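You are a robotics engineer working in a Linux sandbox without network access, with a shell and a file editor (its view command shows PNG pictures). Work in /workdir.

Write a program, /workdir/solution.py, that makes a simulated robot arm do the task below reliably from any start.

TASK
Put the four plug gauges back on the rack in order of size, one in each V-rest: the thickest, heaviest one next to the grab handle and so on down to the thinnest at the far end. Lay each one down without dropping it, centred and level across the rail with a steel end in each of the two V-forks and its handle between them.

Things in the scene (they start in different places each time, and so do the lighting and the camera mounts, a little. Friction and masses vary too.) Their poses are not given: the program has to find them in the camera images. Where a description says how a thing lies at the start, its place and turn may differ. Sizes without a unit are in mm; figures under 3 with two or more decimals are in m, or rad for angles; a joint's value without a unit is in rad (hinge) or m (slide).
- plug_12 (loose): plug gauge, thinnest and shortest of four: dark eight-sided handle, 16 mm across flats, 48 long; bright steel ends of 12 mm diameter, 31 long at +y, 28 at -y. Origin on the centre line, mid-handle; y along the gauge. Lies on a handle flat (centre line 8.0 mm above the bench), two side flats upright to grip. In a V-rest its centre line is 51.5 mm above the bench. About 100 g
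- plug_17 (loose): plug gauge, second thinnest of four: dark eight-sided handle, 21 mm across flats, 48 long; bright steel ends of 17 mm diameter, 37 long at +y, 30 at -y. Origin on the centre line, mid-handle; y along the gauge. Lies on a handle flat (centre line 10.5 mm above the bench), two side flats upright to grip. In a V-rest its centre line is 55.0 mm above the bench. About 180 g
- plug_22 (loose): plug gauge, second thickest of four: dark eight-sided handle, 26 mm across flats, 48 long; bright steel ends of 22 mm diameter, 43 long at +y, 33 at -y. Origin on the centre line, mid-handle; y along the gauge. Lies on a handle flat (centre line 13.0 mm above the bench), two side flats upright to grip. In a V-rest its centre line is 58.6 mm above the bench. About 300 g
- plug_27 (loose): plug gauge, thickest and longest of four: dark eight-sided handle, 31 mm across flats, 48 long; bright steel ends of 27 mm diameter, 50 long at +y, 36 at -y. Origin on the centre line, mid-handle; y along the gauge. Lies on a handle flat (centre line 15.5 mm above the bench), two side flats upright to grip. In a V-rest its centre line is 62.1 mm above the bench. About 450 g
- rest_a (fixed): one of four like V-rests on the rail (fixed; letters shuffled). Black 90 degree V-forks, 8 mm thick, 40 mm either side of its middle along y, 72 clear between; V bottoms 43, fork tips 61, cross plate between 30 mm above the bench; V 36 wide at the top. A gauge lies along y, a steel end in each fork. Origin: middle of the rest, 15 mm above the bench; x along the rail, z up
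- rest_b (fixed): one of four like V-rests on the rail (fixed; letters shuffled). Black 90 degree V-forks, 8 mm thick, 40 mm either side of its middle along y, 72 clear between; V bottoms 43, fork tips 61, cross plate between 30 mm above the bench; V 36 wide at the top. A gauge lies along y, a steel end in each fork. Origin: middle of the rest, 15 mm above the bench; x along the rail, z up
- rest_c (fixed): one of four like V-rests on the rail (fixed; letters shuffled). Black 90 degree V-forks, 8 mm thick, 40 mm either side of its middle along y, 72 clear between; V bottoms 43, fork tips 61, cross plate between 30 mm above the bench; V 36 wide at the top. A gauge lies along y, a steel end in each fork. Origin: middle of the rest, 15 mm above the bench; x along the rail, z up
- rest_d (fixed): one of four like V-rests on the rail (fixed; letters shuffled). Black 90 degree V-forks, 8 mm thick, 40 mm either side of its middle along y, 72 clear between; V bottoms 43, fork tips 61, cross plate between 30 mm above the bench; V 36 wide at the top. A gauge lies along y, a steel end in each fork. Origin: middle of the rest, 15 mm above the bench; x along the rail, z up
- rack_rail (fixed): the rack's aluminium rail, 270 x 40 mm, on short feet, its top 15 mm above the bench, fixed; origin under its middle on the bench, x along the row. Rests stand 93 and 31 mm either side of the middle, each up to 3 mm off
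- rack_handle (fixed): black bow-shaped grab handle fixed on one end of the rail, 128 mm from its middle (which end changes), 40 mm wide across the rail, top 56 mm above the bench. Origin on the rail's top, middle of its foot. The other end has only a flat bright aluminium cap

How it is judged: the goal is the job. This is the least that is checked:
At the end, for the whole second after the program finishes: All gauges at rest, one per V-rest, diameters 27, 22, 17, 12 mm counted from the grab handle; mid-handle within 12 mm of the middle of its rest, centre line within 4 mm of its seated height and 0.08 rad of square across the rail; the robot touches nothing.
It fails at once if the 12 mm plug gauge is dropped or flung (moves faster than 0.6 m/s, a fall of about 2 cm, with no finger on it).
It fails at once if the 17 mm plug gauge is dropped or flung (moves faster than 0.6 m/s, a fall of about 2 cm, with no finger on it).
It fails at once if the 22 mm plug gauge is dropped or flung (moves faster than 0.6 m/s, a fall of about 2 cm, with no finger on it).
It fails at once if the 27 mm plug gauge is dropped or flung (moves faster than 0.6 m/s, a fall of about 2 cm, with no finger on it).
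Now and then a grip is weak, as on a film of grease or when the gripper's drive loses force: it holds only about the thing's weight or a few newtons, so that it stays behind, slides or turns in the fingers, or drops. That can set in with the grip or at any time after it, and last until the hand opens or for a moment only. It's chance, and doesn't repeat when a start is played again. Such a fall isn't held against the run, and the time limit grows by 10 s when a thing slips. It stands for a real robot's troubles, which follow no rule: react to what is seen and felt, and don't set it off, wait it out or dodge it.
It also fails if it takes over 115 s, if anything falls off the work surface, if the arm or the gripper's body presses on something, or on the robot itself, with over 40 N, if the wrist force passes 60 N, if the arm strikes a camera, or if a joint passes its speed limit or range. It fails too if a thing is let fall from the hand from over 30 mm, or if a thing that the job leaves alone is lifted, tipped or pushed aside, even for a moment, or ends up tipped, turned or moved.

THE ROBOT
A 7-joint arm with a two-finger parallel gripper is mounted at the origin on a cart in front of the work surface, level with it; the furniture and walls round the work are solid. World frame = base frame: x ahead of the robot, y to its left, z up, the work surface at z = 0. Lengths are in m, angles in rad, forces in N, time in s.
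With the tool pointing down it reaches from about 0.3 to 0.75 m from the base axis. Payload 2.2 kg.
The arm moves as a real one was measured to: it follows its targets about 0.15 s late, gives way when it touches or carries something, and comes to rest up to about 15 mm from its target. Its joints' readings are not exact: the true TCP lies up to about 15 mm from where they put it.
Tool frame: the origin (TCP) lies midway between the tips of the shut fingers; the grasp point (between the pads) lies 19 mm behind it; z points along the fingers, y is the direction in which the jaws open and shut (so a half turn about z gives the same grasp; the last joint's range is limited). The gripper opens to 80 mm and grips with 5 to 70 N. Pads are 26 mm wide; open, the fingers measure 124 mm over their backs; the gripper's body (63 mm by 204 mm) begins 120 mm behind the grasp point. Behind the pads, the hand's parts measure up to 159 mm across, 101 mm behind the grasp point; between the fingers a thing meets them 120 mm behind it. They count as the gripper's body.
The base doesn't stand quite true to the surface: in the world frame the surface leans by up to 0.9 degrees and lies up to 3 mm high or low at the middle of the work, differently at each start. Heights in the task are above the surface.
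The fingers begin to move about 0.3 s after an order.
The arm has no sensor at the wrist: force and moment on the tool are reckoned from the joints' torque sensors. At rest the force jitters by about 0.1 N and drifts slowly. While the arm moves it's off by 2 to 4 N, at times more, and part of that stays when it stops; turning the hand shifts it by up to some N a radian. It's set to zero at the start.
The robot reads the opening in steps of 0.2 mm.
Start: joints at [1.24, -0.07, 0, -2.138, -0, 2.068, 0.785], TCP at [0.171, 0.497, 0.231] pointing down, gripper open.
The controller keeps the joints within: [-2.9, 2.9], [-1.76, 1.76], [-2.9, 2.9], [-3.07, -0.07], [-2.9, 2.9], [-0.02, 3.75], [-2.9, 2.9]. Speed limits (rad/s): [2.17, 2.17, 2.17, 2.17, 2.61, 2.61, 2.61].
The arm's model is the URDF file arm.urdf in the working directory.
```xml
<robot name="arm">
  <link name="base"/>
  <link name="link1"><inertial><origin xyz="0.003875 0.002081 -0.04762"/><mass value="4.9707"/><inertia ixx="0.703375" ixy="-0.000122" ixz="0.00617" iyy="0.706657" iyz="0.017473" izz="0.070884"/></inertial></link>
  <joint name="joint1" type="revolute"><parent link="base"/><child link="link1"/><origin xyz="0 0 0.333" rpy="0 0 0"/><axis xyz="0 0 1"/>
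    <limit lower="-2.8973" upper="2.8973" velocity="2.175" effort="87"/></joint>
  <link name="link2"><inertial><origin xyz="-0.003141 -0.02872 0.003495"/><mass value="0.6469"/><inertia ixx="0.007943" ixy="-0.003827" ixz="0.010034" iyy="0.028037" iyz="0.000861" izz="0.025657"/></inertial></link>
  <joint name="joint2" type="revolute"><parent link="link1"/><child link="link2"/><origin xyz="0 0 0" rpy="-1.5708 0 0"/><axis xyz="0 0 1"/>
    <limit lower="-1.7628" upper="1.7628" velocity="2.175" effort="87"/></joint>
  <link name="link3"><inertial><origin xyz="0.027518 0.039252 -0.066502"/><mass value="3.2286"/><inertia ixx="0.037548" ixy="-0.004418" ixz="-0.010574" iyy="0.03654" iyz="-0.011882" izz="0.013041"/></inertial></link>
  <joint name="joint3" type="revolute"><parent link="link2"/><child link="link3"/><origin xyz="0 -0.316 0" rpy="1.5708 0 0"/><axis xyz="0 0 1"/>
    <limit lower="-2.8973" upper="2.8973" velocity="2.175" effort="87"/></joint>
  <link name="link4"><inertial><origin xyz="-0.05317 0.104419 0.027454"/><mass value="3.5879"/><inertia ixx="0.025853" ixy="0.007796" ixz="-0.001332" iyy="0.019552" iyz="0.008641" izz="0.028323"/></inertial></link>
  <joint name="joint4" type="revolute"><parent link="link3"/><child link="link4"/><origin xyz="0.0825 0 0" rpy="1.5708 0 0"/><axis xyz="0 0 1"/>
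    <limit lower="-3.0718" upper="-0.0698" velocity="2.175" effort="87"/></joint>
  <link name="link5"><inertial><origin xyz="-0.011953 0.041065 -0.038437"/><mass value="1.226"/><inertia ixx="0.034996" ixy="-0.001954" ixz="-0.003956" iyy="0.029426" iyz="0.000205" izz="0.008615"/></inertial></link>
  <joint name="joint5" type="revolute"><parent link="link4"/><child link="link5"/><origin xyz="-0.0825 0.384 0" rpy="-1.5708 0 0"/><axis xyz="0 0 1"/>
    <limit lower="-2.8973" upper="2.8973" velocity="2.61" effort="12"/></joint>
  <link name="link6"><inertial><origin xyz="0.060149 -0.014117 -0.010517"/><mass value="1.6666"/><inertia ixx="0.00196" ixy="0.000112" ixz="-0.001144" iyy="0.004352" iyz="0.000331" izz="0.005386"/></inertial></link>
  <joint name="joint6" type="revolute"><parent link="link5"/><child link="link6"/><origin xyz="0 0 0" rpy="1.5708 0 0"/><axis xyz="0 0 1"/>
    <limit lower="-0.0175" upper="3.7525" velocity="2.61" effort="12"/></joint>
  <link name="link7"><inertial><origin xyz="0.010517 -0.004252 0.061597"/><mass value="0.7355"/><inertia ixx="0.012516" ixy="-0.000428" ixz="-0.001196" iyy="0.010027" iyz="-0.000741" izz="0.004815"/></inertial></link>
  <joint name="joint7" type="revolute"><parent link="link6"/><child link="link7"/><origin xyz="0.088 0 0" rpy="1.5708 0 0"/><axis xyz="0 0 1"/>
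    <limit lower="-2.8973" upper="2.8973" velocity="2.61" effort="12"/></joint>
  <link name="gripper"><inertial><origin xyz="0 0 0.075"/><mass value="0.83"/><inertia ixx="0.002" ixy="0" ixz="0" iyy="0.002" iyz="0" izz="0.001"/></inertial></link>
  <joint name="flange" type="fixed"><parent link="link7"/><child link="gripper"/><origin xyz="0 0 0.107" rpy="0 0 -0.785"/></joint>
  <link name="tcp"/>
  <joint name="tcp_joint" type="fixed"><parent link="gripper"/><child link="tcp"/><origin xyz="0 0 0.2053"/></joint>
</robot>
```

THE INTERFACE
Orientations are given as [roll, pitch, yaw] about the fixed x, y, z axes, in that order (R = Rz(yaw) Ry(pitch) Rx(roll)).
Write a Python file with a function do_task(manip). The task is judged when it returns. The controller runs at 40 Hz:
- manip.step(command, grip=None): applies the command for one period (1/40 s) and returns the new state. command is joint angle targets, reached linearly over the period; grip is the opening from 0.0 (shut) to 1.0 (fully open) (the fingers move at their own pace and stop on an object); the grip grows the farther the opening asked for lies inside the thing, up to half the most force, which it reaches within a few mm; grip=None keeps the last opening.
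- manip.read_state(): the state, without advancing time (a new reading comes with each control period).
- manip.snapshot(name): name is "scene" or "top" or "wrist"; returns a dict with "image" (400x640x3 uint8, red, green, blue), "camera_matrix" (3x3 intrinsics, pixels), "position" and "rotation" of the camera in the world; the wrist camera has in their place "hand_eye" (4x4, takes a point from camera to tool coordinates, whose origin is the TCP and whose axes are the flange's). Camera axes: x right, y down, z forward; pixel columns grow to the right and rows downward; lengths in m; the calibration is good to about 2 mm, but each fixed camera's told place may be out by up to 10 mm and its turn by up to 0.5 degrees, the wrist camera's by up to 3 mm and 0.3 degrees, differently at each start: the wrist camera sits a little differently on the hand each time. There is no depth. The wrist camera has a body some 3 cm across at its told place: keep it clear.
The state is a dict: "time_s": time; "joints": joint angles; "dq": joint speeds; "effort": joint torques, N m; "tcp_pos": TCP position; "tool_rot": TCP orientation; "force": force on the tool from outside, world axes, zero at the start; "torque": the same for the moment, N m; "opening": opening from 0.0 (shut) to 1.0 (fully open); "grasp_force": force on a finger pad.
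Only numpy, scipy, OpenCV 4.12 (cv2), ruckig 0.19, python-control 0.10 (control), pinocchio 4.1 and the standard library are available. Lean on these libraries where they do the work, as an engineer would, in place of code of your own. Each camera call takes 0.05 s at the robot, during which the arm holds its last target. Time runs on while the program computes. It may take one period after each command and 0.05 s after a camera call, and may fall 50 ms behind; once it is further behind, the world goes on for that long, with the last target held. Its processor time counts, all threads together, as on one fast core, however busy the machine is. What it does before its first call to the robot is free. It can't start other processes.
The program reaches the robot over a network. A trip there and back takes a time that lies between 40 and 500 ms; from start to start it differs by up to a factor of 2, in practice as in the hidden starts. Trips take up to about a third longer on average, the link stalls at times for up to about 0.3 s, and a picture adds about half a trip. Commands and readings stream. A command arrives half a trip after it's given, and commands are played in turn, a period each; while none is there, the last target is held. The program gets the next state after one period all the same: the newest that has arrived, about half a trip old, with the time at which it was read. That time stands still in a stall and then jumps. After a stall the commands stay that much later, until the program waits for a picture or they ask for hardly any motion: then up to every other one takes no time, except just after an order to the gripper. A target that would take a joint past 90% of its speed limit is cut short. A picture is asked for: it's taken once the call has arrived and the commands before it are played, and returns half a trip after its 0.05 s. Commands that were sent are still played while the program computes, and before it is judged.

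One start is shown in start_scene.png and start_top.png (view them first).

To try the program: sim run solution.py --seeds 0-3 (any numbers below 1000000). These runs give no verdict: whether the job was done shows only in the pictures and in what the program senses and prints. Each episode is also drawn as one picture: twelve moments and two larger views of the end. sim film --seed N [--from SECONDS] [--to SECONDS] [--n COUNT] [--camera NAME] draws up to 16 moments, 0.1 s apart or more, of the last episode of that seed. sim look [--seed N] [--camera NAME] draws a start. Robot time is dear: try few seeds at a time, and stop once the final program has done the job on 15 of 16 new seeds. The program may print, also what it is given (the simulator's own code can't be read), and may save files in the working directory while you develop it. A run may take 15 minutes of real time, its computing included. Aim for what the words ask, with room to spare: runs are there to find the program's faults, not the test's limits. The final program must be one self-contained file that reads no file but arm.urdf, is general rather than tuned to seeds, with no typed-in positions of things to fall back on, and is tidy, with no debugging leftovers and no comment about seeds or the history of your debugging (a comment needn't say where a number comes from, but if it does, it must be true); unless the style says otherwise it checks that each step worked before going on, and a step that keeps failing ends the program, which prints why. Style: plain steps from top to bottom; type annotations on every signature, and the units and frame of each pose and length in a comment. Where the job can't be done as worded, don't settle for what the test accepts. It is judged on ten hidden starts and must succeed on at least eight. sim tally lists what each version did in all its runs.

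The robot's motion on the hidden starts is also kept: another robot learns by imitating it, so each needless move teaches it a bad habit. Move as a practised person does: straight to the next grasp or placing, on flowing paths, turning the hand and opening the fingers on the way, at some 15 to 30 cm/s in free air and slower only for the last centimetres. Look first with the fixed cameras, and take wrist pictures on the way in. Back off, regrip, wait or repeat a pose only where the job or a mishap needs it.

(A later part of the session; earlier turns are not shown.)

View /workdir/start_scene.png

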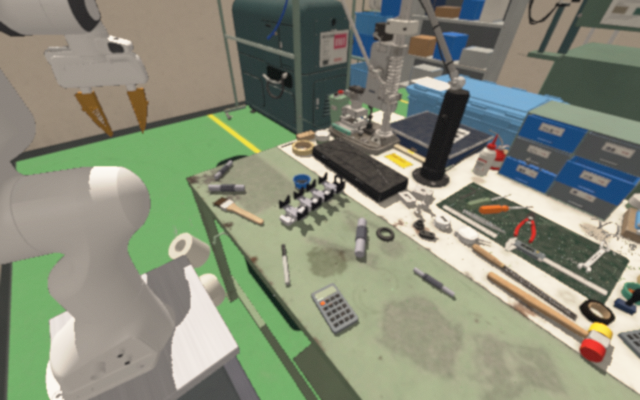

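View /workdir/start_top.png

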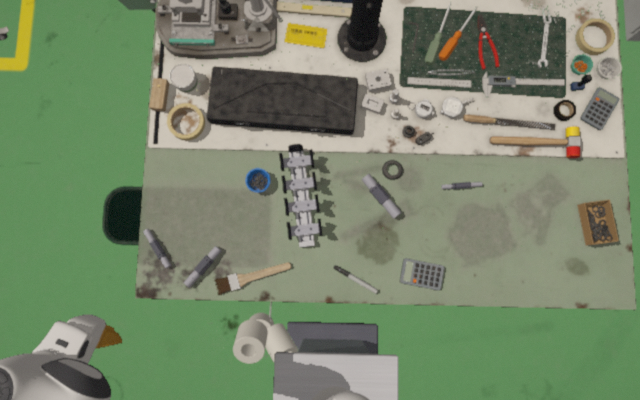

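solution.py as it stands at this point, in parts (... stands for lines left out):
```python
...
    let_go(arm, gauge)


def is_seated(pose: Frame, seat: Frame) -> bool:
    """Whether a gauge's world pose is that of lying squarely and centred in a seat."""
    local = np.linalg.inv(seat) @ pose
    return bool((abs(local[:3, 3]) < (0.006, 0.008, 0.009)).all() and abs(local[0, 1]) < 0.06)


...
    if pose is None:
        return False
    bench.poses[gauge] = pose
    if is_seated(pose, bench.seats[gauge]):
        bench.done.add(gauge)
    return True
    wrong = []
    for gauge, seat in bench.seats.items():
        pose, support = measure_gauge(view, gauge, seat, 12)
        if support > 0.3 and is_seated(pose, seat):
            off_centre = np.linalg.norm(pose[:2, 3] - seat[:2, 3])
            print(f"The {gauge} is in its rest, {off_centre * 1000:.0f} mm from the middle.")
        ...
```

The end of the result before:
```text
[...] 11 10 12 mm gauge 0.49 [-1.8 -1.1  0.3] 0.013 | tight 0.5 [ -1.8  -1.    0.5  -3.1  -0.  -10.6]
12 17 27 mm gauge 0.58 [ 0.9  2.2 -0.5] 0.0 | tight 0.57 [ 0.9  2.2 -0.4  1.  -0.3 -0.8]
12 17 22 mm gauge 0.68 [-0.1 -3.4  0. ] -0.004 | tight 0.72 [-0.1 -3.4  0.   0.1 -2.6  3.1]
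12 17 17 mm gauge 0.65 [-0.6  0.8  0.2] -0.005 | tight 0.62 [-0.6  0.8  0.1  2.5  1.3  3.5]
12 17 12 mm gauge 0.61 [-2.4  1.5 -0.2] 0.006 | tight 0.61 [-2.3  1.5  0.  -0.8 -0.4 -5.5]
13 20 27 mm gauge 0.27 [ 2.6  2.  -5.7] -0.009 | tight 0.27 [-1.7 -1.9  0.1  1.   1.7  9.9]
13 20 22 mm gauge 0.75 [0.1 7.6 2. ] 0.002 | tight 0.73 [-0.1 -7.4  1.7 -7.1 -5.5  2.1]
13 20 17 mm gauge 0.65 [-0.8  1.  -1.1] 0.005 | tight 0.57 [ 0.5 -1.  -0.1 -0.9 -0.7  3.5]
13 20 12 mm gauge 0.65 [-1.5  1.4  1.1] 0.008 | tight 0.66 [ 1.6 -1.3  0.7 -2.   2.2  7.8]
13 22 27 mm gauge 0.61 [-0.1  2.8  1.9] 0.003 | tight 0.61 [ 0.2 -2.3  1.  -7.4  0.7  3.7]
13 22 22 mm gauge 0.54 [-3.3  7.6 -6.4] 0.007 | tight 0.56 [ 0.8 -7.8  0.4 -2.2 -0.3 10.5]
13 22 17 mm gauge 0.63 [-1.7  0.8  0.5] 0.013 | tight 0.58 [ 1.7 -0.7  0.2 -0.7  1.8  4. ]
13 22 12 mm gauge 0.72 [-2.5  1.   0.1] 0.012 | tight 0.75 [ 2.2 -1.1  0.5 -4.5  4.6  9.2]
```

```bash
cd /workdir; python - <<'E'
s=open('solution.py').read()
def rep(a,b):
    global s
    assert a in s,a
    s=s.replace(a,b)
rep('''def is_seated(pose: Frame, seat: Frame) -> bool:
    """Whether a gauge's world pose is that of lying squarely and centred in a seat."""''','''def is_seated(pose: Frame, seat: Frame, off_centre: float) -> bool:
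    """Whether a gauge lies squarely in a seat (both world poses), within off_centre m of its middle."""''')
rep("(0.006, 0.008, 0.009)","(0.006, off_centre, 0.009)")
rep("is_seated(pose, bench.seats[gauge])","is_seated(pose, bench.seats[gauge], 0.005)")
rep("is_seated(pose, seat):","is_seated(pose, seat, 0.007):")
open('solution.py','w').write(s)
E
cat solution.py | sed -n 1,420p; awk 'length>100{print FILENAME": "FNR": "length}' solution.py
```

```bash
cd /workdir; sed -n '421,$p' solution.py
```

```text
"""Lay four plug gauges in the V-rests of their rack, thickest next to the grab handle.

The overhead camera finds the rack and the gauges. One wrist picture on the way in to each
grasp and each rest gives the exact pose, by fitting the outline of a solid model to it.

Units are m, rad, s, N and kg. "World" is the robot's base frame. A Frame is a 4x4 transform.
A Hand pose is (x, y, z, pitch, yaw) of the TCP in the world, fingers down; the tool's x axis
runs along a held gauge, and pitch tips it about the line along which the jaws close.
"""
from __future__ import annotations

from collections import deque
from collections.abc import Callable, Iterable, Sequence
from copy import copy
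from dataclasses import dataclass, field
from itertools import permutations
from operator import itemgetter
from typing import Any

import cv2
import numpy as np
import pinocchio as pin
from ruckig import InputParameter, Ruckig, Trajectory
from scipy.optimize import linear_sum_assignment
from scipy.spatial.transform import Rotation

cv2.setNumThreads(1)

Array = np.ndarray
Frame = np.ndarray
Hand = np.ndarray
Solid = tuple[Array, int]               # corners of a convex solid (n x 3, m) and its tone
Shape = Callable[[Array], list[Solid]]  # pose parameters -> solids in the world

BLACK, HANDLE, STEEL, FINGER, COVER = range(5)  # tones; a COVER only hides what is behind it


@dataclass(frozen=True)
class Gauge:
    """Gauge frame: origin mid-handle on the centre line, y towards the longer end."""
    diameter: float   # m, steel ends
    flats: float      # m, across the handle
    long_end: float   # m
    short_end: float  # m
    seated: float     # m, centre line above the bench when in a rest
    mass: float       # kg

    def __str__(self) -> str:
        return f"{self.diameter * 1000:.0f} mm gauge"


GAUGES = (Gauge(0.027, 0.031, 0.050, 0.036, 0.0621, 0.45),  # in order from the grab handle
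          Gauge(0.022, 0.026, 0.043, 0.033, 0.0586, 0.30),
          Gauge(0.017, 0.021, 0.037, 0.030, 0.0550, 0.18),
          Gauge(0.012, 0.016, 0.031, 0.028, 0.0515, 0.10))
HALF_HANDLE = 0.024  # m

# Rack frame: origin on the bench under the rail's middle, x towards the grab handle, z up.
REST_X = np.array([0.093, 0.031, -0.031, -0.093])  # m, in the order of GAUGES
GRAB_HANDLE_X = 0.128                              # m
FORK_Y = (0.036, 0.044)                            # m, a fork's two faces
HALF_FORK = ((0, 0.0425), (0.018, 0.0603), (0.0206, 0.061),  # (x, z), m, outline of half a fork
             (0.021, 0.033), (0, 0.034))

# The last 35 mm of the open +y finger as the wrist camera sees it: corners, m, tool frame.
FINGER_TIP = np.array([(0.0122, 0.04, -0.0033), (-0.013, 0.04, -0.0033), (0.0122, 0.0414, -0.0033),
                       (0.013, 0.0484, -0.0183), (0.013, 0.0584, -0.0383), (0.013, 0.04, -0.0383),
                       (-0.013, 0.04, -0.0383), (-0.013, 0.05, -0.0383)])

PERIOD = 1 / 40        # s
FULL_OPENING = 0.080   # m
TRAVEL_HEIGHT = 0.105  # m, fingertips above the bench; clears a loaded rack
TIP_HEIGHT = 0.004     # m, TCP above the handle's underside at a grasp
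PAD_GIVE = 0.0025      # m, by which the opening reads less than a handle gripped in it
TRAVEL_SPEED = 0.28    # m/s
CREEP_SPEED = 0.035    # m/s, for the last centimetre or two
TURN_SPEED = 1.4       # rad/s
PRESS = 0.003          # m, aimed below a seat so that the rest takes the weight
FIRM_GRIP = 24.0       # N on a pad
MAX_TRIES = 4          # per gauge


class Mishap(Exception):
    """A step did not work; the message says why."""


# ---------------------------------------------------------------- geometry

def frame(position: Sequence[float], rpy: Sequence[float]) -> Frame:
    """Frame from a position (m) and roll, pitch, yaw (rad)."""
    result = np.eye(4)
    result[:3, :3] = Rotation.from_euler("xyz", rpy).as_matrix()
    result[:3, 3] = position
    return result


def nudged(pose: Frame, change: Sequence[float]) -> Frame:
    """The pose shifted (m) and turned (rotation vector, rad) along its own axes."""
    step = np.eye(4)
    step[:3, :3] = pin.exp3(np.array(change[3:6], float))
    step[:3, 3] = change[:3]
    return pose @ step


def placed(pose: Frame, solids: list[Solid]) -> list[Solid]:
    """The solids taken from their own frame to the frame that the pose is given in."""
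    return [(corners @ pose[:3, :3].T + pose[:3, 3], tone) for corners, tone in solids]


def hand_frame(hand: Hand) -> Frame:
    return frame(hand[:3], (np.pi, hand[3], hand[4]))


def heading(axis: Array, near: float) -> tuple[float, float]:
    """Hand pitch and yaw (rad) along a world axis, taken in the direction closest to a yaw."""
    yaw = near + (np.arctan2(axis[1], axis[0]) - near + np.pi / 2) % np.pi - np.pi / 2
    return float(-np.arctan(axis[2] / (axis[:2] @ [np.cos(yaw), np.sin(yaw)]))), float(yaw)


def gauge_solids(gauge: Gauge) -> list[Solid]:
    """Handle and steel ends in the gauge frame."""
    def prism(radius: float, sides: int, start: float, end: float) -> Array:
        angles = (np.arange(sides) + 0.5) * 2 * np.pi / sides
        return np.array([(radius * np.cos(a), y, radius * np.sin(a))
                         for y in (start, end) for a in angles])
    return [(prism(gauge.flats / 2 / np.cos(np.pi / 8), 8, -HALF_HANDLE, HALF_HANDLE), HANDLE),
            (prism(gauge.diameter / 2, 24, HALF_HANDLE, HALF_HANDLE + gauge.long_end), STEEL),
            (prism(gauge.diameter / 2, 24, -HALF_HANDLE, -HALF_HANDLE - gauge.short_end), STEEL)]


def balance_point(gauge: Gauge) -> float:
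    """Centroid along the gauge frame's y, m."""
    lengths = np.array([2 * HALF_HANDLE, gauge.long_end, gauge.short_end])
    areas = np.array([0.828 * gauge.flats ** 2] + [np.pi / 4 * gauge.diameter ** 2] * 2)
    middles = np.array([0, 1, -1]) * (HALF_HANDLE + lengths / 2)
    return float(np.average(middles, weights=areas * lengths))


# ---------------------------------------------------------------- pictures

class View:
    """A picture with the camera's pose in the world."""

    def __init__(self, shot: dict[str, Any], camera: Frame) -> None:
        self.eye = camera[:3, 3]
        self.projection = shot["camera_matrix"] @ np.linalg.inv(camera)[:3]
        smooth = cv2.GaussianBlur(shot["image"].astype(np.float32), (0, 0), 0.6)
        red, green, blue = cv2.split(cv2.log(smooth + 15))
        self.light = (red + green + blue) / 3
        self.blueness = 4 * (blue - green)  # tells metal from the bench, in shadow too
        # One image per tone, higher on a solid of that tone than beside it.
        self.tones = [-np.minimum(self.light, 4.55), self.blueness - 0.6 * self.light,
                      self.blueness + 0.4 * self.light, np.clip(2 * (red - blue), 0, 1.3)]
        orange = (red - blue > 0.38) & (red - green > 0.12)
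        self.hidden = cv2.dilate(orange.astype(np.uint8), np.ones((5, 5), np.uint8)) > 0

    def pixels(self, points: Array) -> Array:
        """World points (n x 3, m) as pixels (n x 2)."""
        scaled = points @ self.projection[:, :3].T + self.projection[:, 3]
        return scaled[:, :2] / scaled[:, 2:]

    def without(self, solids: list[Solid]) -> View:
        """The same view with these solids (world frame) hidden, as the fingers are."""
        mask = np.zeros(self.hidden.shape, np.uint8)
        for corners, _ in solids:
            cv2.fillConvexPoly(mask, cv2.convexHull(self.pixels(corners).astype(np.int32)), 1)
        view = copy(self)
        view.hidden = self.hidden | (cv2.dilate(mask, np.ones((7, 7), np.uint8)) > 0)
        return view

    def plan(self, image: Array, plane: Frame, half: tuple[int, int], cell: float) -> Array:
        """The image mapped on a frame's xy plane: half (x, y) cells of `cell` m each way."""
        grid = np.array([[cell, 0, -cell * half[0]], [0, cell, -cell * half[1]],
                         [0, 0, 0], [0, 0, 1]])
        return cv2.warpPerspective(image, self.projection @ plane @ grid,
                                   (2 * half[0] + 1, 2 * half[1] + 1),
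                                   flags=cv2.INTER_LINEAR | cv2.WARP_INVERSE_MAP,
                                   borderMode=cv2.BORDER_REPLICATE)


# ---------------------------------------------------------------- rough search by templates

def match(view: View, image: Array, template: Array, cell: float, centre: Sequence[float],
          radius: float, yaws: Iterable[float]) -> list[tuple[float, Frame]]:
    """Level world poses within a radius (m) of centre where a template fits, best first."""
    span = round(radius / cell)
    half = (span + template.shape[1] // 2, span + template.shape[0] // 2)
    hits = []
    for yaw in yaws:
        plane = frame(centre, (0, 0, yaw))
        score = cv2.matchTemplate(view.plan(image, plane, half, cell), template,
                                  cv2.TM_CCOEFF_NORMED)
        peaks = (score == cv2.dilate(score, np.ones((9, 9), np.uint8))) & (score > 0.35)
        hits += [(float(score[i, j]), nudged(plane, ((j - span) * cell, (i - span) * cell, 0, 0, 0, 0)))
                 for i, j in zip(*np.nonzero(peaks))]
    return sorted(hits, key=itemgetter(0), reverse=True)


def template_grid(half_x: float, half_y: float, cell: float) -> tuple[Array, Array]:
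    """The x and y (m) of a template's cells."""
    nx, ny = round(half_x / cell), round(half_y / cell)
    return np.meshgrid(np.arange(-nx, nx + 1) * cell, np.arange(-ny, ny + 1) * cell)


def inside(margin: Array) -> Array:
    """1 where a margin (m) is positive, 0 where negative, blurred like a picture's edge."""
    return np.clip(margin / 0.004 + 0.5, 0, 1)


def gauge_template(gauge: Gauge, cell: float) -> Array:
    """Light and blueness of a gauge seen from above, relative to the bench."""
    x, y = template_grid(0.026, 0.086, cell)
    handle = inside(gauge.flats / 2 - abs(x)) * inside(HALF_HANDLE - abs(y))
    ends = (inside(gauge.diameter / 2 - abs(x)) * inside(abs(y) - HALF_HANDLE)
            * inside(HALF_HANDLE + gauge.long_end - y) * inside(HALF_HANDLE + gauge.short_end + y))
    return np.dstack([0.2 * ends - 0.5 * handle, 0.55 * handle + 0.45 * ends]).astype(np.float32)


def find_rack(view: View) -> Frame:
    """The rack frame in the world, from the overhead picture."""
    cell = 0.004
    x, y = template_grid(0.12, 0.052, cell)
    along = abs(x[..., None] - REST_X).min(axis=-1)
    forks = inside(0.021 - along) * inside(0.005 - abs(abs(y) - 0.04))
    metal = np.maximum(inside(0.02 - abs(y)), inside(0.014 - along) * inside(0.035 - abs(y)))
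    template = (0.4 * metal - forks).astype(np.float32)
    hits = match(view, view.light, template, cell, (0.5, 0, 0.046), 0.3,
                 np.radians(np.arange(0, 180, 5)))
    if not hits or hits[0][0] < 0.5:
        raise Mishap("the rack is not to be seen")
    rough = hits[0][1]
    yaws = np.arctan2(rough[1, 0], rough[0, 0]) + np.radians(np.arange(-3, 4))
    rack = match(view, view.light, template, cell, rough[:3, 3], 0.008, yaws)[0][1]
    ends = [view.plan(view.light, nudged(rack, (side * GRAB_HANDLE_X, 0, 0, 0, 0, 0)),
                      (1, 6), 0.002).mean() for side in (1, -1)]
    if abs(ends[0] - ends[1]) < 0.25:
        raise Mishap("cannot tell which end of the rack has the grab handle")
    return nudged(rack, (0, 0, -rack[2, 3], 0, 0, 0 if ends[0] < ends[1] else np.pi))


def two_ended(view: View, pose: Frame) -> bool:
    """Whether both ends stand out from what lies beside them, unlike those of a capped pen."""
    for side in (1, -1):
        end = nudged(pose, (0, side * 0.039, 0, 0, 0, 0))
        across = np.array([view.plan(image, end, (10, 4), 0.002).mean(axis=0)
                           for image in (view.light, view.blueness)])
        beside = (across[:, :2].mean(axis=1) + across[:, -2:].mean(axis=1)) / 2
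        if np.linalg.norm(across[:, 9:12].mean(axis=1) - beside) < 0.15:
            return False
    return True


def find_gauges(view: View) -> dict[Gauge, Frame]:
    """World poses of the gauges that the overhead picture shows within the arm's reach."""
    image = cv2.merge([view.light, view.blueness])
    spots: list[Frame] = []
    for _, pose in match(view, image, gauge_template(GAUGES[1], 0.005), 0.005, (0.45, 0, 0.015),
                         0.58, np.radians(np.arange(0, 180, 10))):
        if (len(spots) < 7 and 0.28 < np.hypot(*pose[:2, 3]) < 0.78 and pose[0, 3] > 0.2
                and all(np.linalg.norm(pose[:3, 3] - spot[:3, 3]) > 0.025 for spot in spots)
                and two_ended(view, pose)):
            spots.append(pose)
    scores = np.zeros((len(GAUGES), len(spots)))
    poses = {}
    for row, gauge in enumerate(GAUGES):
        template = gauge_template(gauge, 0.002)
        for column, spot in enumerate(spots):
            yaws = np.arctan2(spot[1, 0], spot[0, 0]) + np.radians([-4, 0, 4, 176, 180, 184])
            hits = match(view, image, template, 0.002, spot[:3, 3], 0.012, yaws)
            if hits:
                scores[row, column], poses[row, column] = hits[0]
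    found = {GAUGES[row]: poses[row, column]
             for row, column in zip(*linear_sum_assignment(-scores)) if scores[row, column] > 0.6}
    for gauge, pose in found.items():
        pose[2, 3] = gauge.flats / 2
    return found


# ---------------------------------------------------------------- exact poses from outlines

def corners_of(solids: list[Solid]) -> Array:
    return np.vstack([corners for corners, _ in solids])


def outline(view: View, solids: list[Solid], spacing: float) -> tuple[Array, Array, Array, Array]:
    """Points every `spacing` pixels along the solids' visible outlines.

    Returns their weights on the solids' corners, their pixels, outward normals and tones.
    """
    corners = corners_of(solids)
    projected = view.pixels(corners)
    first = np.cumsum([0] + [len(points) for points, _ in solids])
    nearness = [(tone == COVER) - np.linalg.norm(points.mean(axis=0) - view.eye)
                for points, tone in solids]
    painted = np.full(view.light.shape, 255, np.uint8)
    pieces = []
    for index in np.argsort(nearness):
        tone = solids[index][1]
        own = projected[first[index]:first[index + 1]].astype(np.float32)
        start = first[index] + cv2.convexHull(own, returnPoints=False)[:, 0]
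        end = np.roll(start, -1)
        cv2.fillConvexPoly(painted, np.round(projected[start] * 16).astype(np.int32), tone, shift=4)
        if tone != COVER:
            side = projected[end] - projected[start]
            length = np.linalg.norm(side, axis=1) + 1e-9
            run = np.r_[0, np.cumsum(length)]
            at = np.arange(spacing / 2, run[-1], spacing)
            k = np.searchsorted(run, at) - 1
            pieces.append((start[k], end[k], (at - run[k]) / length[k],
                           side[k, ::-1] * [1, -1] / length[k, None], np.full(len(k), tone)))
    start, end, share, normals, tones = map(np.concatenate, zip(*pieces))
    weights = np.zeros((len(start), len(corners)))
    weights[np.arange(len(start)), start] = 1 - share
    weights[np.arange(len(start)), end] = share
    pixels = view.pixels(weights @ corners)
    keep = ((pixels > 4) & (pixels < np.array(painted.shape[::-1]) - 5)).all(axis=1)
    weights, pixels, normals, tones = weights[keep], pixels[keep], normals[keep], tones[keep]
    within, beyond = (pick_pixels(painted, pixels + step * normals) for step in (-1.5, 2.5))
    keep = (within == tones) & (beyond != tones) & (beyond != COVER)
    return weights[keep], pixels[keep], normals[keep], tones[keep]


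def pick_pixels(image: Array, pixels: Array) -> Array:
    columns, rows = np.round(pixels).astype(int).T
    return image[rows, columns]


def nearest_edges(view: View, pixels: Array, normals: Array, tones: Array,
                  reach: float) -> tuple[Array, Array]:
    """Distance (pixels) along each normal to the edge within reach, and whether there is one."""
    steps = np.arange(-reach - 1, reach + 1.01, 0.5)
    lines = (pixels[:, None] + steps[:, None] * normals[:, None]).astype(np.float32)
    profile = np.zeros(lines.shape[:2], np.float32)
    for tone in np.unique(tones):
        profile[tones == tone] = cv2.remap(view.tones[tone], lines[tones == tone], None,
                                           cv2.INTER_LINEAR, borderMode=cv2.BORDER_REPLICATE)
    fall, steps = profile[:, :-4] - profile[:, 4:], steps[2:-2]
    best = np.clip((fall * np.exp(-0.5 * (steps / reach) ** 2)).argmax(axis=1), 1, len(steps) - 2)
    before, peak, after = (fall[np.arange(len(best)), best + k] for k in (-1, 0, 1))
    between = np.clip(0.5 * (after - before) / np.maximum(2 * peak - before - after, 1e-6), -1, 1)
    return steps[best] + 0.5 * between, (peak > 0.15) & (peak >= before) & (peak >= after)


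def slide(view: View, shape: Shape, starts: Iterable[Array], reach: int) -> list[Array]:
    """Each start slid by its x and y, up to `reach` pixels, onto the picture's edges; best first."""
    slopes: dict[int, list[Array]] = {}
    results = []
    for start in starts:
        _, pixels, normals, tones = outline(view, shape(start), 6)
        for tone in set(tones) - set(slopes):
            soft = cv2.GaussianBlur(view.tones[tone], (0, 0), 1.5)
            dx, dy = (cv2.Sobel(soft, cv2.CV_32F, 1 - k, k) / 8 for k in (0, 1))
            scale = ~view.hidden / (cv2.magnitude(dx, dy) + 0.06)
            slopes[tone] = [np.pad(dx * scale, reach), np.pad(dy * scale, reach)]
        score = np.zeros((reach + 1, reach + 1), np.float32)
        for (x, y), (nx, ny), tone in zip(np.round(pixels).astype(int), normals.tolist(), tones):
            dx, dy = (s[y:y + 2 * reach + 1:2, x:x + 2 * reach + 1:2] for s in slopes[tone])
            score += np.maximum(-nx * dx - ny * dy, 0) ** 2 / len(pixels)
        row, column = np.unravel_index(score.argmax(), score.shape)
        wanted = view.pixels(corners_of(shape(start))).mean(axis=0) + 2 * np.array([column, row]) - reach
        axes = np.eye(len(start))[:2]
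        for _ in range(2):
            middles = np.array([view.pixels(corners_of(shape(start + 0.001 * axis))).mean(axis=0)
                                for axis in (0, *axes)])
            start = start + 0.001 * np.linalg.solve((middles[1:] - middles[0]).T, wanted - middles[0]) @ axes
        results.append((score.max(), start))
    return [start for _, start in sorted(results, key=itemgetter(0), reverse=True)]


def fit(view: View, shape: Shape, spread: Sequence[float], start: Array | None = None,
        reaches: Sequence[float] = (6, 4, 3, 2, 2)) -> tuple[Array, float]:
    """Parameters (expected to be 0 +- spread) that lay the shape's outline on the picture's edges.

    Also returns the share of the outline that then lies on an edge.
    """
    scale = np.array(spread)
    values = np.zeros(len(scale)) if start is None else start
    support = 0.0
    for reach in reaches:
        samples = outline(view, shape(values), 3)
        seen = (samples[3] == FINGER) | ~pick_pixels(view.hidden, samples[1])
        if seen.sum() < 20:
            return values, 0.0
        weights, pixels, normals, tones = (part[seen] for part in samples)
        miss, found = nearest_edges(view, pixels, normals, tones, reach)
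        jacobian = np.stack([
            ((view.pixels(weights @ corners_of(shape(values + 0.001 * step))) - pixels)
             * normals).sum(axis=1) / 0.001 for step in np.diag(scale)], axis=1)
        change = np.zeros(len(scale))
        for _ in range(5):
            trust = found / (1 + ((miss - jacobian @ change) * 4 / reach) ** 2) ** 2
            change = np.linalg.solve(jacobian.T @ (trust[:, None] * jacobian) + np.eye(len(scale)),
                                     jacobian.T @ (trust * miss) - values / scale)
        values = values + change * scale
        support = float(np.mean(found & (abs(miss - jacobian @ change) < 1)))
    return values, support


def camera_error(shot: dict[str, Any]) -> Array:
    """How far (m, tool frame) the wrist camera is from its told place, by the open fingertips."""
    def shape(shift: Array) -> list[Solid]:
        return [(FINGER_TIP * [1, side, 1] + shift, FINGER) for side in (1, -1)]
    shift, support = fit(View(shot, shot["hand_eye"]), shape, [0.003] * 3, None, (8, 6, 4, 3, 2, 2))
    return -shift if support > 0.35 else np.zeros(3)


def gauge_shape(gauge: Gauge, pose: Frame) -> Shape:
    """The gauge in the world as a function of a nudge to its pose."""
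    solids = gauge_solids(gauge)

    def shape(change: Array) -> list[Solid]:
        return placed(nudged(pose, change), solids)
    return shape


def shoulder_contrast(view: View, gauge: Gauge, pose: Frame) -> float:
    """How much lighter the picture is just beyond the handle's two ends than just within them."""
    towards_eye = (view.eye - pose[:3, 3]) - pose[:3, 1] * (pose[:3, 1] @ (view.eye - pose[:3, 3]))
    crest = pose[:3, 3] + towards_eye / np.linalg.norm(towards_eye) * gauge.diameter / 2
    along = np.outer([1, -1], HALF_HANDLE + np.array([0.003, -0.003])).ravel()
solution.py: 194: 104
solution.py: 345: 101
solution.py: 360: 105
solution.py: 365: 109
solution.py: 422: 107
solution.py: 461: 102
solution.py: 471: 104
solution.py: 476: 101
solution.py: 602: 101
solution.py: 872: 104
```

```text
    pixels = view.pixels(crest + np.outer(along, pose[:3, 1])).astype(np.float32)
    light = cv2.remap(view.light, pixels[None], None, cv2.INTER_LINEAR, borderMode=cv2.BORDER_REPLICATE)[0]
    return float(np.clip(light[::2] - light[1::2], -0.5, 0.5).mean())


def measure_gauge(view: View, gauge: Gauge, guess: Frame, reach: int = 44,
                  slope: float = 0.02) -> tuple[Frame, float]:
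    """World pose of a gauge lying either way round near a guess, and the fit's support.

    It may be `reach` pixels from the guess, and its slope may differ by about `slope` rad.
    """
    fits = []
    for pose in (guess, nudged(guess, (0, 0, 0, 0, 0, np.pi))):
        shape = gauge_shape(gauge, pose)
        start = slide(view, shape, [z * np.eye(6)[2] for z in (-0.012, 0, 0.012)], reach)[0]
        change, support = fit(view, shape, (0.02, 0.02, 0.02, slope, 0.02, 0.1), start)
        pose = nudged(pose, change)
        fits.append((pose, support, support + 0.5 * shoulder_contrast(view, gauge, pose)))
    return max(fits, key=itemgetter(2))[:2]


def measure_held(view: View, gauge: Gauge, guess: Frame) -> tuple[Frame, float]:
    """World pose of the gauge between the fingers, where it may have slid or turned."""
    shape = gauge_shape(gauge, guess)
    change, support = fit(view, shape, (0.002, 0.003, 0.001, 0.02, 0.02, 0.02))
    turned = [angle * np.eye(6)[3] for angle in (-0.6, -0.4, -0.2, 0, 0.2, 0.4, 0.6)]
    for start in slide(view, shape, turned, 24)[:2]:
        other, other_support = fit(view, shape, (0.002, 0.02, 0.006, 0.4, 0.02, 0.02), start)
        if other_support > support + 0.08:
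            change, support = other, other_support
    return nudged(guess, change), support


def search_gauge(view: View, gauge: Gauge, below: Array, others: list[Solid]) -> Frame | None:
    """World pose of a fallen gauge around a point on the bench (m), apart from other solids."""
    view = view.without(others)
    middle = frame(below, (0, 0, 0))
    starts = [np.array([0, 0, z, 0, 0, yaw]) for z in (gauge.flats / 2, 0.055)
              for yaw in np.radians(np.arange(0, 180, 7.5))]
    spots = slide(view, gauge_shape(gauge, middle), starts, 150)[:6]
    pose, support = max((measure_gauge(view, gauge, nudged(middle, spot), 10, 0.3) for spot in spots),
                        key=itemgetter(1))
    if support < 0.5:
        return None
    pitch, yaw = heading(pose[:3, 1], 0)
    if abs(pitch) < 0.12:
        pose, _ = measure_gauge(view, gauge, frame(pose[:3, 3], (0, 0, yaw - np.pi / 2)), 10)
    return pose


def measure_rests(view: View, rack: Frame, filled: Iterable[Gauge]) -> tuple[Frame, dict[Gauge, Frame]]:
    """The rack frame and each gauge's seat, both in the world, from a rough rack frame."""
    halves = [(np.array([(sx * x, sy * y, z) for x, z in HALF_FORK for y in FORK_Y]), BLACK)
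              for sx in (1, -1) for sy in (1, -1)]
    rests = [halves + [(corners + (0, 0, gauge.seated), COVER)
                       for corners, _ in gauge_solids(gauge) if gauge in filled] for gauge in GAUGES]

    def forks(change: Array) -> list[Solid]:
        """The forks for a nudge to the rack frame and each rest's shift along the rail."""
        return placed(nudged(rack, change), [(corners + (x, 0, 0), tone)
                                             for x, rest in zip(REST_X + change[6:], rests)
                                             for corners, tone in rest])
    start = slide(view, forks, [z * np.eye(10)[2] for z in (-0.01, 0, 0.01)], 36)[0]
    change, support = fit(view, forks, (0.02, 0.02, 0.02, 0.005, 0.012, 0.1) + (0.002,) * 4, start)
    if support < 0.4:
        raise Mishap("the wrist camera cannot make out the rests")
    rack = nudged(rack, change)
    return rack, {gauge: nudged(rack, (x, 0, gauge.seated, 0, 0, 0))
                  for gauge, x in zip(GAUGES, REST_X + change[6:])}


# ---------------------------------------------------------------- paths

def ramp(distance: float, speed: float, acceleration: float = 0.9) -> Array:
    """Progress from 0 to 1, one value a period, of a jerk-limited move (m, m/s, m/s^2)."""
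    move = InputParameter(1)
    move.target_position = [max(distance, 0.002)]
    move.max_velocity, move.max_acceleration, move.max_jerk = [speed], [acceleration], [5.0]
    course = Trajectory(1)
    Ruckig(1).calculate(move, course)
    times = np.arange(PERIOD, course.duration + PERIOD, PERIOD)
    return np.array([course.at_time(t)[0][0] for t in times]) / move.target_position[0]


def blend(start: Hand, moves: Sequence[tuple[int, Array, Hand]]) -> Array:
    """Path of overlapping moves, each given as (first period, progress, change of pose)."""
    path = np.tile(start, (max(first + len(progress) for first, progress, _ in moves), 1))
    for first, progress, change in moves:
        path += np.outer(np.interp(np.arange(len(path)) - first, np.arange(len(progress)),
                                   progress, left=0), change)
    return path


UP = np.array([0, 0, 1.0, 0, 0])


def sweep_ramp(change: Hand) -> Array:
    """Progress of a straight move that turns the hand on the way."""
    turn = np.abs(change[3:]).max() * TRAVEL_SPEED / TURN_SPEED
    return ramp(max(np.linalg.norm(change[:3]), turn), TRAVEL_SPEED)


def travel_path(start: Hand, goal: Hand, rise: float) -> tuple[Array, int]:
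    """Rise (m), bend over towards the goal and go there; also the period at which it is clear."""
    lift = ramp(rise, 0.22)
    clear = int(np.searchsorted(lift, 0.55)) if rise > 0.002 else 0
    across = goal - start - rise * UP
    return blend(start, [(0, lift, rise * UP), (clear, sweep_ramp(across), across)]), clear


def descent_path(start: Hand, goal: Hand, creep: float) -> Array:
    """Line up while coming down, and slow down for the last `creep` m."""
    aside = (goal - start) * (1 - UP)
    line_up = sweep_ramp(aside)
    creep = min(creep, start[2] - goal[2])
    drop = start[2] - goal[2] - creep
    fast = ramp(drop, 0.16, 0.7)
    first = max(0, len(line_up) - len(fast))
    return blend(start, [(0, line_up, aside), (first, fast, -drop * UP),
                         (first + len(fast) - 8, ramp(creep, CREEP_SPEED), -creep * UP)])


# ---------------------------------------------------------------- the arm

def never() -> bool:
    return False


class Arm:
    """Follows Hand poses, making up for the arm's lag, friction and give."""

    # The arm behaves as damped springs at the joints and at the flange, with dry friction.
    JOINT_SPRING = np.diag([40.0, 30, 50, 25, 35, 25, 10])           # N m/rad
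    JOINT_DAMPER = np.diag([4.0, 6, 5, 5, 3, 2, 1])                  # N m s/rad
    FLANGE_SPRING = np.diag([750.0, 750, 750, 15, 15, 15])           # N/m, N m/rad
    FLANGE_DAMPER = np.diag([37.0, 37, 37, 2, 2, 2])                 # N s/m, N m s/rad
    FRICTION = np.array([1.0, 1.3, 0.0, 0.55, 0.0, 0.8, 0.3])        # N m
    TORQUE_BIAS = np.array([0.0, -0.85, 0.0, 0.4, 0.0, 0.0, -0.05])  # N m
    TRIM_RATE = 2.5                                                  # 1/s
    READING_BIAS = np.array([-3, -4, 2, -7, 25, -9, 11]) / 1000      # rad, true angle less reading

    def __init__(self, manip: Any) -> None:
        self.model = pin.buildModelFromUrdf("arm.urdf")
        self.data = self.model.createData()
        self.tcp, self.flange = self.model.getFrameId("tcp"), self.model.getFrameId("gripper")
        self.manip = manip
        self.state = manip.read_state()
        self.joints = self.state["joints"] + self.READING_BIAS  # rad, for the aim
        self.aim = np.array([0, 0, 0, 0, self.state["tool_rot"][2]])
        self.aim = self.pose()
        self.home = self.aim
        self.recent = deque([self.aim] * 16, maxlen=16)  # aims the arm may still be following
        self.trim = np.zeros(5)        # added to the aim to cancel the error that is left
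        self.trimming = False          # on while closing in, off in travel and in contact
        self.speed = np.zeros(7)       # rad/s, of the aim's joint angles
        self.drag = np.zeros(7)        # N m, friction and load being made up for
        self.load = 0.0                # kg in the hand
        self.gap = FULL_OPENING        # m, opening asked for
        self.camera_shift = camera_error(manip.snapshot("wrist"))

    def tool_at(self, joints: Array) -> Frame:
        pin.framesForwardKinematics(self.model, self.data, joints)
        return self.data.oMf[self.tcp].homogeneous

    def tool(self) -> Frame:
        """The tool frame in the world now."""
        return self.tool_at(self.state["joints"] + self.READING_BIAS)

    def pose(self) -> Hand:
        tool = self.tool()
        return np.r_[tool[:3, 3], heading(tool[:3, 0], self.aim[4])]

    def opening(self) -> float:
        """Gap between the fingers, m."""
        return self.state["opening"] * FULL_OPENING

    def grips(self, gauge: Gauge) -> bool:
        """Whether the fingers are ordered shut and the gauge is keeping them apart."""
        return self.gap < gauge.flats and self.opening() > self.gap + 0.003

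    def jacobian(self, joints: Array, link: int) -> Array:
        return pin.computeFrameJacobian(self.model, self.data, joints, link, pin.LOCAL_WORLD_ALIGNED)

    def solve(self, hand: Hand, joints: Array) -> Array:
        """Joint angles for a pose close to that of the given ones, with the elbow upright."""
        goal = hand_frame(hand)
        for _ in range(2):
            now = self.tool_at(joints)
            error = np.r_[goal[:3, 3] - now[:3, 3], pin.log3(goal[:3, :3] @ now[:3, :3].T),
                          self.READING_BIAS[2] - joints[2]]
            joints = joints + np.linalg.solve(
                np.vstack([self.jacobian(joints, self.tcp), np.eye(7)[2]]), error)
        return joints

    def step(self, aim: Hand) -> None:
        """Aim for a pose for one period."""
        joints, previous = self.joints, self.aim
        self.joints, self.aim = self.solve(aim, joints), aim
        self.recent.append(aim)
        before, self.speed = self.speed, (self.joints - joints) / PERIOD
        self.drag += 0.5 * (self.FRICTION * np.tanh(self.speed / 0.006) + self.TORQUE_BIAS
                            + self.jacobian(joints, self.tcp)[2] * self.load * 9.81 - self.drag)
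        flange = self.jacobian(joints, self.flange)
        spring = self.JOINT_SPRING + flange.T @ self.FLANGE_SPRING @ flange
        damper = self.JOINT_DAMPER + flange.T @ self.FLANGE_DAMPER @ flange
        torque = (pin.crba(self.model, self.data, joints) @ (self.speed - before) / PERIOD
                  + damper @ (self.speed + before) / 2 + self.drag)
        target = (self.solve(previous + self.trim, joints) + np.linalg.solve(spring, torque)
                  - self.READING_BIAS)
        read_at = self.state["time_s"]
        self.state = self.manip.step(np.clip(target, self.model.lowerPositionLimit + 0.03,
                                             self.model.upperPositionLimit - 0.03),
                                     self.gap / FULL_OPENING)
        if self.trimming and self.state["time_s"] > read_at:
            self.update_trim()
        elif not self.trimming:
            self.trim *= np.exp(-np.abs(self.speed).max() * PERIOD / 0.1)  # fades over 0.1 rad

    def update_trim(self) -> None:
        """Integrate the distance to the recent path, which leaves the link's delay out of it."""
        aims = np.array(self.recent)[:-3]
        metric = np.array([1, 1, 1, 0.1, 0.1])  # a rad counts as 0.1 m
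        misses, legs = (aims[:-1] - self.pose()) * metric, np.diff(aims, axis=0) * metric
        along = np.clip(-(misses * legs).sum(axis=1) / ((legs ** 2).sum(axis=1) + 1e-12), 0, 1)
        misses += along[:, None] * legs
        miss = np.clip(misses[np.linalg.norm(misses, axis=1).argmin()], -0.004, 0.004)
        self.trim += self.TRIM_RATE * PERIOD * miss / metric
        self.trim = np.clip(self.trim, -0.008 / metric, 0.008 / metric)

    def follow(self, path: Array, alarm: Callable[[], bool] = never,
               grip: tuple[int, float] | None = None) -> bool:
        """Run a path; on alarm, brake along it and return False. grip is (period, gap in m)."""
        at, pace, last = -1.0, 1.0, len(path) - 1
        while at < last:
            if pace < 1 or alarm():
                pace -= 0.125
                if pace <= 0:
                    return False
            at = min(max(at + pace, 0), last)
            if grip and at >= grip[0] and pace == 1:
                self.gap = grip[1]
            index = int(at)
            self.step(path[index] + (at - index) * (path[min(index + 1, last)] - path[index]))
        return pace == 1

    def hold(self, until: Callable[[], bool], timeout: float) -> bool:
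        """Keep still until a condition is met, for at most timeout s."""
        for _ in range(round(timeout / PERIOD)):
            if until():
                return True
            self.step(self.aim)
        return until()

    def wrist_view(self) -> View:
        """A wrist picture, taken as the arm comes to a stop."""
        self.hold(never, 2 * PERIOD)
        shot = self.manip.snapshot("wrist")
        self.state = self.manip.read_state()
        self.hold(lambda: np.abs(self.state["dq"]).max() < 0.1, 0.6)
        return View(shot, self.tool() @ frame(self.camera_shift, (0, 0, 0)) @ shot["hand_eye"])

    def overhead_view(self) -> View:
        shot = self.manip.snapshot("top")
        return View(shot, frame(shot["position"], shot["rotation"]))


# ---------------------------------------------------------------- the job

@dataclass
class Bench:
    """What is known of the scene. All poses are in the world frame."""
    rack: Frame
    seats: dict[Gauge, Frame]  # where each gauge belongs
    poses: dict[Gauge, Frame]  # where each gauge was last seen or left
    homes: dict[Gauge, Frame] = field(default_factory=dict)  # free spots that gauges came from
    done: set[Gauge] = field(default_factory=set)
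    level: float = 0.0         # m, height of the bench where it was last measured


def survey(arm: Arm) -> Bench:
    """Find the rack and all the gauges with the overhead camera."""
    for _ in range(MAX_TRIES):
        view = arm.overhead_view()
        poses = find_gauges(view)
        if len(poses) == len(GAUGES):
            rack = find_rack(view)
            return Bench(rack, {gauge: nudged(rack, (x, 0, gauge.seated, 0, 0, 0))
                                for gauge, x in zip(GAUGES, REST_X)}, poses)
    raise Mishap("the overhead camera does not show all four gauges")


def next_gauge(arm: Arm, bench: Bench) -> Gauge:
    """The first gauge of the order with the shortest empty-handed travel."""
    def distance(order: Sequence[Gauge]) -> float:
        starts = [arm.aim[:2]] + [bench.seats[gauge][:2, 3] for gauge in order]
        return sum(np.linalg.norm(bench.poses[gauge][:2, 3] - start)
                   for gauge, start in zip(order, starts))
    return min(permutations(gauge for gauge in GAUGES if gauge not in bench.done), key=distance)[0]


def hand_yaw(pose: Frame, near: Sequence[float]) -> float:
    """Hand yaw (rad) along a world frame's y axis: in the last joint's range, close to others."""
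    straight = np.arctan2(pose[1, 3], pose[0, 3]) + np.pi / 4  # yaw with the last joint at zero
    yaws = heading(pose[:3, 1], straight)[1] + np.array([-np.pi, 0, np.pi])
    yaws = yaws[abs(yaws - straight) < 2.55]
    return float(yaws[((yaws[:, None] - near) ** 2).sum(axis=1).argmin()])


def go_above(arm: Arm, bench: Bench, spot: Array, yaw: float, gap: float | None = None,
             alarm: Callable[[], bool] = never) -> bool:
    """Travel to above a world point (m), setting the fingers' gap (m) once they are clear."""
    height = max(bench.level + TRAVEL_HEIGHT, spot[2] + 0.04)
    path, clear = travel_path(arm.aim, np.r_[spot[:2], height, 0, yaw], max(height - arm.aim[2], 0))
    arm.trimming = False
    return arm.follow(path, alarm, None if gap is None else (clear, gap))


def push_alarm(arm: Arm, limit: float) -> Callable[[], bool]:
    """An alarm for a force on the tool that differs from the present one by over a limit (N)."""
    before = arm.state["force"].copy()

    def pushed() -> bool:
        return np.linalg.norm(arm.state["force"] - before) > limit
    return pushed


def grasp_pose(gauge: Gauge, pose: Frame, near: float) -> Hand:
    """Hand pose, with a yaw near a given one, that grips a gauge at its balance point."""
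    pitch, yaw = heading(pose[:3, 1], near)
    hand = np.r_[pose[:3, 3] + balance_point(gauge) * pose[:3, 1], np.clip(pitch, -0.5, 0.5), yaw]
    hand[:3] += hand_frame(hand)[:3, 2] * (gauge.flats / 2 - TIP_HEIGHT)
    return hand


def pick_up(arm: Arm, bench: Bench, gauge: Gauge) -> Frame:
    """Go to a gauge, look at it and grip it; returns its pose in the tool frame."""
    guess = bench.poses[gauge]
    yaw = hand_yaw(guess, [arm.aim[4], hand_yaw(bench.seats[gauge], [arm.aim[4]])])
    go_above(arm, bench, guess[:3, 3], yaw, gauge.flats + 0.034)

    pose, support = measure_gauge(arm.wrist_view(), gauge, guess)
    if support < 0.45:
        raise Mishap(f"the wrist camera cannot make out the {gauge}")
    if not bench.homes:  # the first close look shows how far out the overhead camera is
        error = pose[:2, 3] - guess[:2, 3]
        for other in (bench.rack, *bench.seats.values(), *bench.poses.values()):
            other[:2, 3] += error
    bench.poses[gauge] = pose
    if gauge not in bench.homes:
        bench.homes[gauge] = pose
        bench.level = pose[2, 3] - gauge.flats / 2

    grasp = grasp_pose(gauge, pose, yaw)
    grasp[2] = max(grasp[2], bench.level + TIP_HEIGHT / 2)
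    path = descent_path(arm.aim, grasp, 0.012)
    arm.gap, arm.trimming = gauge.flats + 0.018, True
    # The fingers start late, so they are ordered shut just before the hand arrives.
    if not arm.follow(path, push_alarm(arm, 18), (len(path) - 8, gauge.flats - 0.011)):
        raise Mishap(f"the fingers met something on the way down to the {gauge}")
    arm.hold(lambda: arm.opening() < gauge.flats + 0.008, 1.5)
    arm.trimming = False
    if not arm.hold(lambda: arm.state["grasp_force"] > FIRM_GRIP, 0.8):
        let_go(arm, gauge)
        raise Mishap(f"no firm grip on the {gauge}")
    if abs(arm.opening() + PAD_GIVE - gauge.flats) > 0.0035:
        raise Mishap(f"the fingers are not on the flats of the {gauge}")

    held = np.linalg.inv(arm.tool()) @ pose  # the pads then centre it and square it up
    return (frame(held[:3, 3] * (1, 0, 1), (0, heading(held[:3, 1], 0)[0], 0))
            @ frame((0, 0, 0), (np.pi, 0, np.sign(held[0, 1]) * np.pi / 2)))


def carry(arm: Arm, bench: Bench, gauge: Gauge) -> None:
    """Take the gripped gauge to above its rest."""
    seat = bench.seats[gauge]
    pushed = push_alarm(arm, 25)

    def trouble() -> bool:
        """A weak grip counts only while there is still room to stop short of the rack."""
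        far = np.linalg.norm(arm.aim[:2] - seat[:2, 3]) > 0.16
        return pushed() or not arm.grips(gauge) or (far and arm.state["grasp_force"] < FIRM_GRIP)

    arm.load = gauge.mass
    if not go_above(arm, bench, seat[:3, 3], hand_yaw(seat, [arm.aim[4]]), alarm=trouble):
        raise Mishap(f"the {gauge} slipped or caught on something")


def seat_gauge(arm: Arm, bench: Bench, gauge: Gauge, held: Frame) -> None:
    """Look, then lower the gauge (held: its pose in the tool frame) until its rest bears it."""
    view, tool = arm.wrist_view(), arm.tool()
    pose, support = measure_held(view, gauge, tool @ held)
    held = np.linalg.inv(tool) @ pose
    turn = heading(held[:3, 1], 0)[0]
    if not arm.grips(gauge) or support < 0.3 or abs(turn) > 0.45 or abs(held[0, 3]) > 0.02:
        raise Mishap(f"the {gauge} has slipped in the fingers")
    bench.rack, bench.seats = measure_rests(view.without(placed(pose, gauge_solids(gauge))),
                                            bench.rack, bench.done)
    seat = bench.seats[gauge]
    bench.level = seat[2, 3] - gauge.seated
    pitch, yaw = heading(seat[:3, 1], arm.aim[4])
    goal = np.r_[seat[:3, 3], pitch + turn, yaw]
    goal[:3] -= hand_frame(goal)[:3, :3] @ held[:3, 3]

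    pushed, hanging = push_alarm(arm, 20), arm.state["force"][2]

    def trouble() -> bool:
        return pushed() or not arm.grips(gauge)

    def borne() -> bool:
        return (arm.state["force"][2] - hanging > 9.81 * gauge.mass + 2
                and np.abs(arm.state["dq"]).max() < 0.03)

    path = descent_path(arm.aim, goal - PRESS * UP, 0.015)
    touch = int(np.argmax(path[:, 2] < goal[2] + 0.001))
    arm.trimming = True
    if not arm.follow(path[:touch], trouble):
        raise Mishap(f"the {gauge} slipped or met something above its rest")
    arm.trimming, arm.load = False, 0.0
    arm.follow(path[touch:])
    while not arm.hold(borne, 0.4) and arm.grips(gauge) and arm.aim[2] > goal[2] - 0.011:
        arm.follow(blend(arm.aim, [(0, ramp(PRESS, CREEP_SPEED), -PRESS * UP)]))
    if not (arm.grips(gauge) and borne() and abs(arm.pose()[2] - goal[2]) < 0.008):
        raise Mishap(f"the {gauge} did not settle in its rest")
    bench.poses[gauge] = arm.tool() @ held


def let_go(arm: Arm, gauge: Gauge) -> None:
    """Open just clear of the handle, easing off any pressure meanwhile."""
    arm.gap, arm.load = gauge.flats + 0.012, 0.0
    ease = arm.pose()[2] - arm.aim[2]
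    arm.follow(blend(arm.aim, [(6, ramp(abs(ease), CREEP_SPEED), ease * UP)]))
    if not arm.hold(lambda: arm.opening() > gauge.flats + 0.006, 1.5):
        raise Mishap("the fingers do not open")


def put_back(arm: Arm, bench: Bench, gauge: Gauge) -> None:
    """Lay a badly held gauge down where it came from, unless it is lost on the way."""
    def lost() -> bool:
        return not arm.grips(gauge)

    arm.load, home = gauge.mass, bench.homes[gauge]
    goal = grasp_pose(gauge, home, hand_yaw(home, [arm.aim[4]]))
    if np.linalg.norm(goal[:2] - arm.aim[:2]) > 0.02:
        if not go_above(arm, bench, goal[:3], goal[4], alarm=lost):
            return
    pushed = push_alarm(arm, 15)
    arm.follow(descent_path(arm.aim, goal, 0.02), lambda: lost() or pushed())
    let_go(arm, gauge)


def is_seated(pose: Frame, seat: Frame, off_centre: float) -> bool:
    """Whether a gauge lies squarely in a seat (both world poses), within off_centre m of its middle."""
    local = np.linalg.inv(seat) @ pose
    return bool((abs(local[:3, 3]) < (0.006, off_centre, 0.009)).all() and abs(local[0, 1]) < 0.06)


def look_for(arm: Arm, bench: Bench, gauge: Gauge, spot: Array, yaw: float) -> bool:
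    """Search for a gauge with the wrist camera from above a world point (m), at a yaw (rad)."""
    go_above(arm, bench, spot, yaw, gauge.flats + 0.034)
    arm.hold(lambda: arm.opening() > gauge.flats + 0.03, 1.0)
    others = [solid for other in GAUGES if other != gauge
              for solid in placed(bench.poses[other], gauge_solids(other))]
    pose = search_gauge(arm.wrist_view(), gauge, np.r_[spot[:2], bench.level], others)
    if pose is None:
        return False
    bench.poses[gauge] = pose
    if is_seated(pose, bench.seats[gauge], 0.005):
        bench.done.add(gauge)
    return True


def find_again(arm: Arm, bench: Bench, gauge: Gauge, spot: Array) -> None:
    """Find a gauge near a world point (m), else with the overhead camera, else on the rack."""
    if look_for(arm, bench, gauge, spot, arm.aim[4]):
        return
    go_above(arm, bench, arm.home[:3], arm.home[4])
    seen = find_gauges(arm.overhead_view()).get(gauge)
    over_rack = [nudged(bench.rack, (x, 0, 0, 0, 0, 0)) for x in (-0.06, 0.06)]
    for place in ([] if seen is None else [seen]) + over_rack:
        if look_for(arm, bench, gauge, place[:3, 3], hand_yaw(place, [arm.aim[4]])):
            return
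    raise Mishap(f"the {gauge} is nowhere to be seen")


def rack_gauge(arm: Arm, bench: Bench, gauge: Gauge) -> None:
    """Move one gauge to its rest, starting over from wherever a mishap leaves it."""
    for _ in range(MAX_TRIES):
        try:
            held = pick_up(arm, bench, gauge)
            carry(arm, bench, gauge)
            seat_gauge(arm, bench, gauge, held)
            let_go(arm, gauge)
            bench.done.add(gauge)
        except Mishap as mishap:
            print(f"Recovering: {mishap}.")
            if arm.grips(gauge):
                put_back(arm, bench, gauge)
            arm.gap, arm.load = max(arm.gap, gauge.flats + 0.012), 0.0
            find_again(arm, bench, gauge, np.r_[arm.aim[:2], bench.level])
        if gauge in bench.done:
            return
    raise Mishap(f"{MAX_TRIES} tries at the {gauge} have failed")


def misplaced(arm: Arm, bench: Bench) -> list[Gauge]:
    """Lift the hand off the rack and tell which gauges are not seen in their seats."""
    go_above(arm, bench, np.r_[arm.aim[:2], bench.level], arm.aim[4])
    view = arm.wrist_view()
    bench.rack, bench.seats = measure_rests(view, bench.rack, GAUGES)
    wrong = []
    for gauge, seat in bench.seats.items():
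        pose, support = measure_gauge(view, gauge, seat, 12)
        if support > 0.3 and is_seated(pose, seat, 0.007):
            off_centre = np.linalg.norm(pose[:2, 3] - seat[:2, 3])
            print(f"The {gauge} is in its rest, {off_centre * 1000:.0f} mm from the middle.")
        else:
            wrong.append(gauge)
    return wrong


def do_task(manip: Any) -> None:
    arm = Arm(manip)
    try:
        bench = survey(arm)
        while len(bench.done) < len(GAUGES):
            rack_gauge(arm, bench, next_gauge(arm, bench))
        for _ in range(MAX_TRIES):
            wrong = misplaced(arm, bench)
            if not wrong:
                return
            for gauge in wrong:
                print(f"Recovering: the {gauge} is not seen in its rest.")
                bench.done.remove(gauge)
                find_again(arm, bench, gauge, bench.seats[gauge][:3, 3])
                if gauge not in bench.done:
                    rack_gauge(arm, bench, gauge)
        raise Mishap("the gauges keep being seen out of their rests")
    except Mishap as mishap:
        print(f"Stopped: {mishap}.")
```

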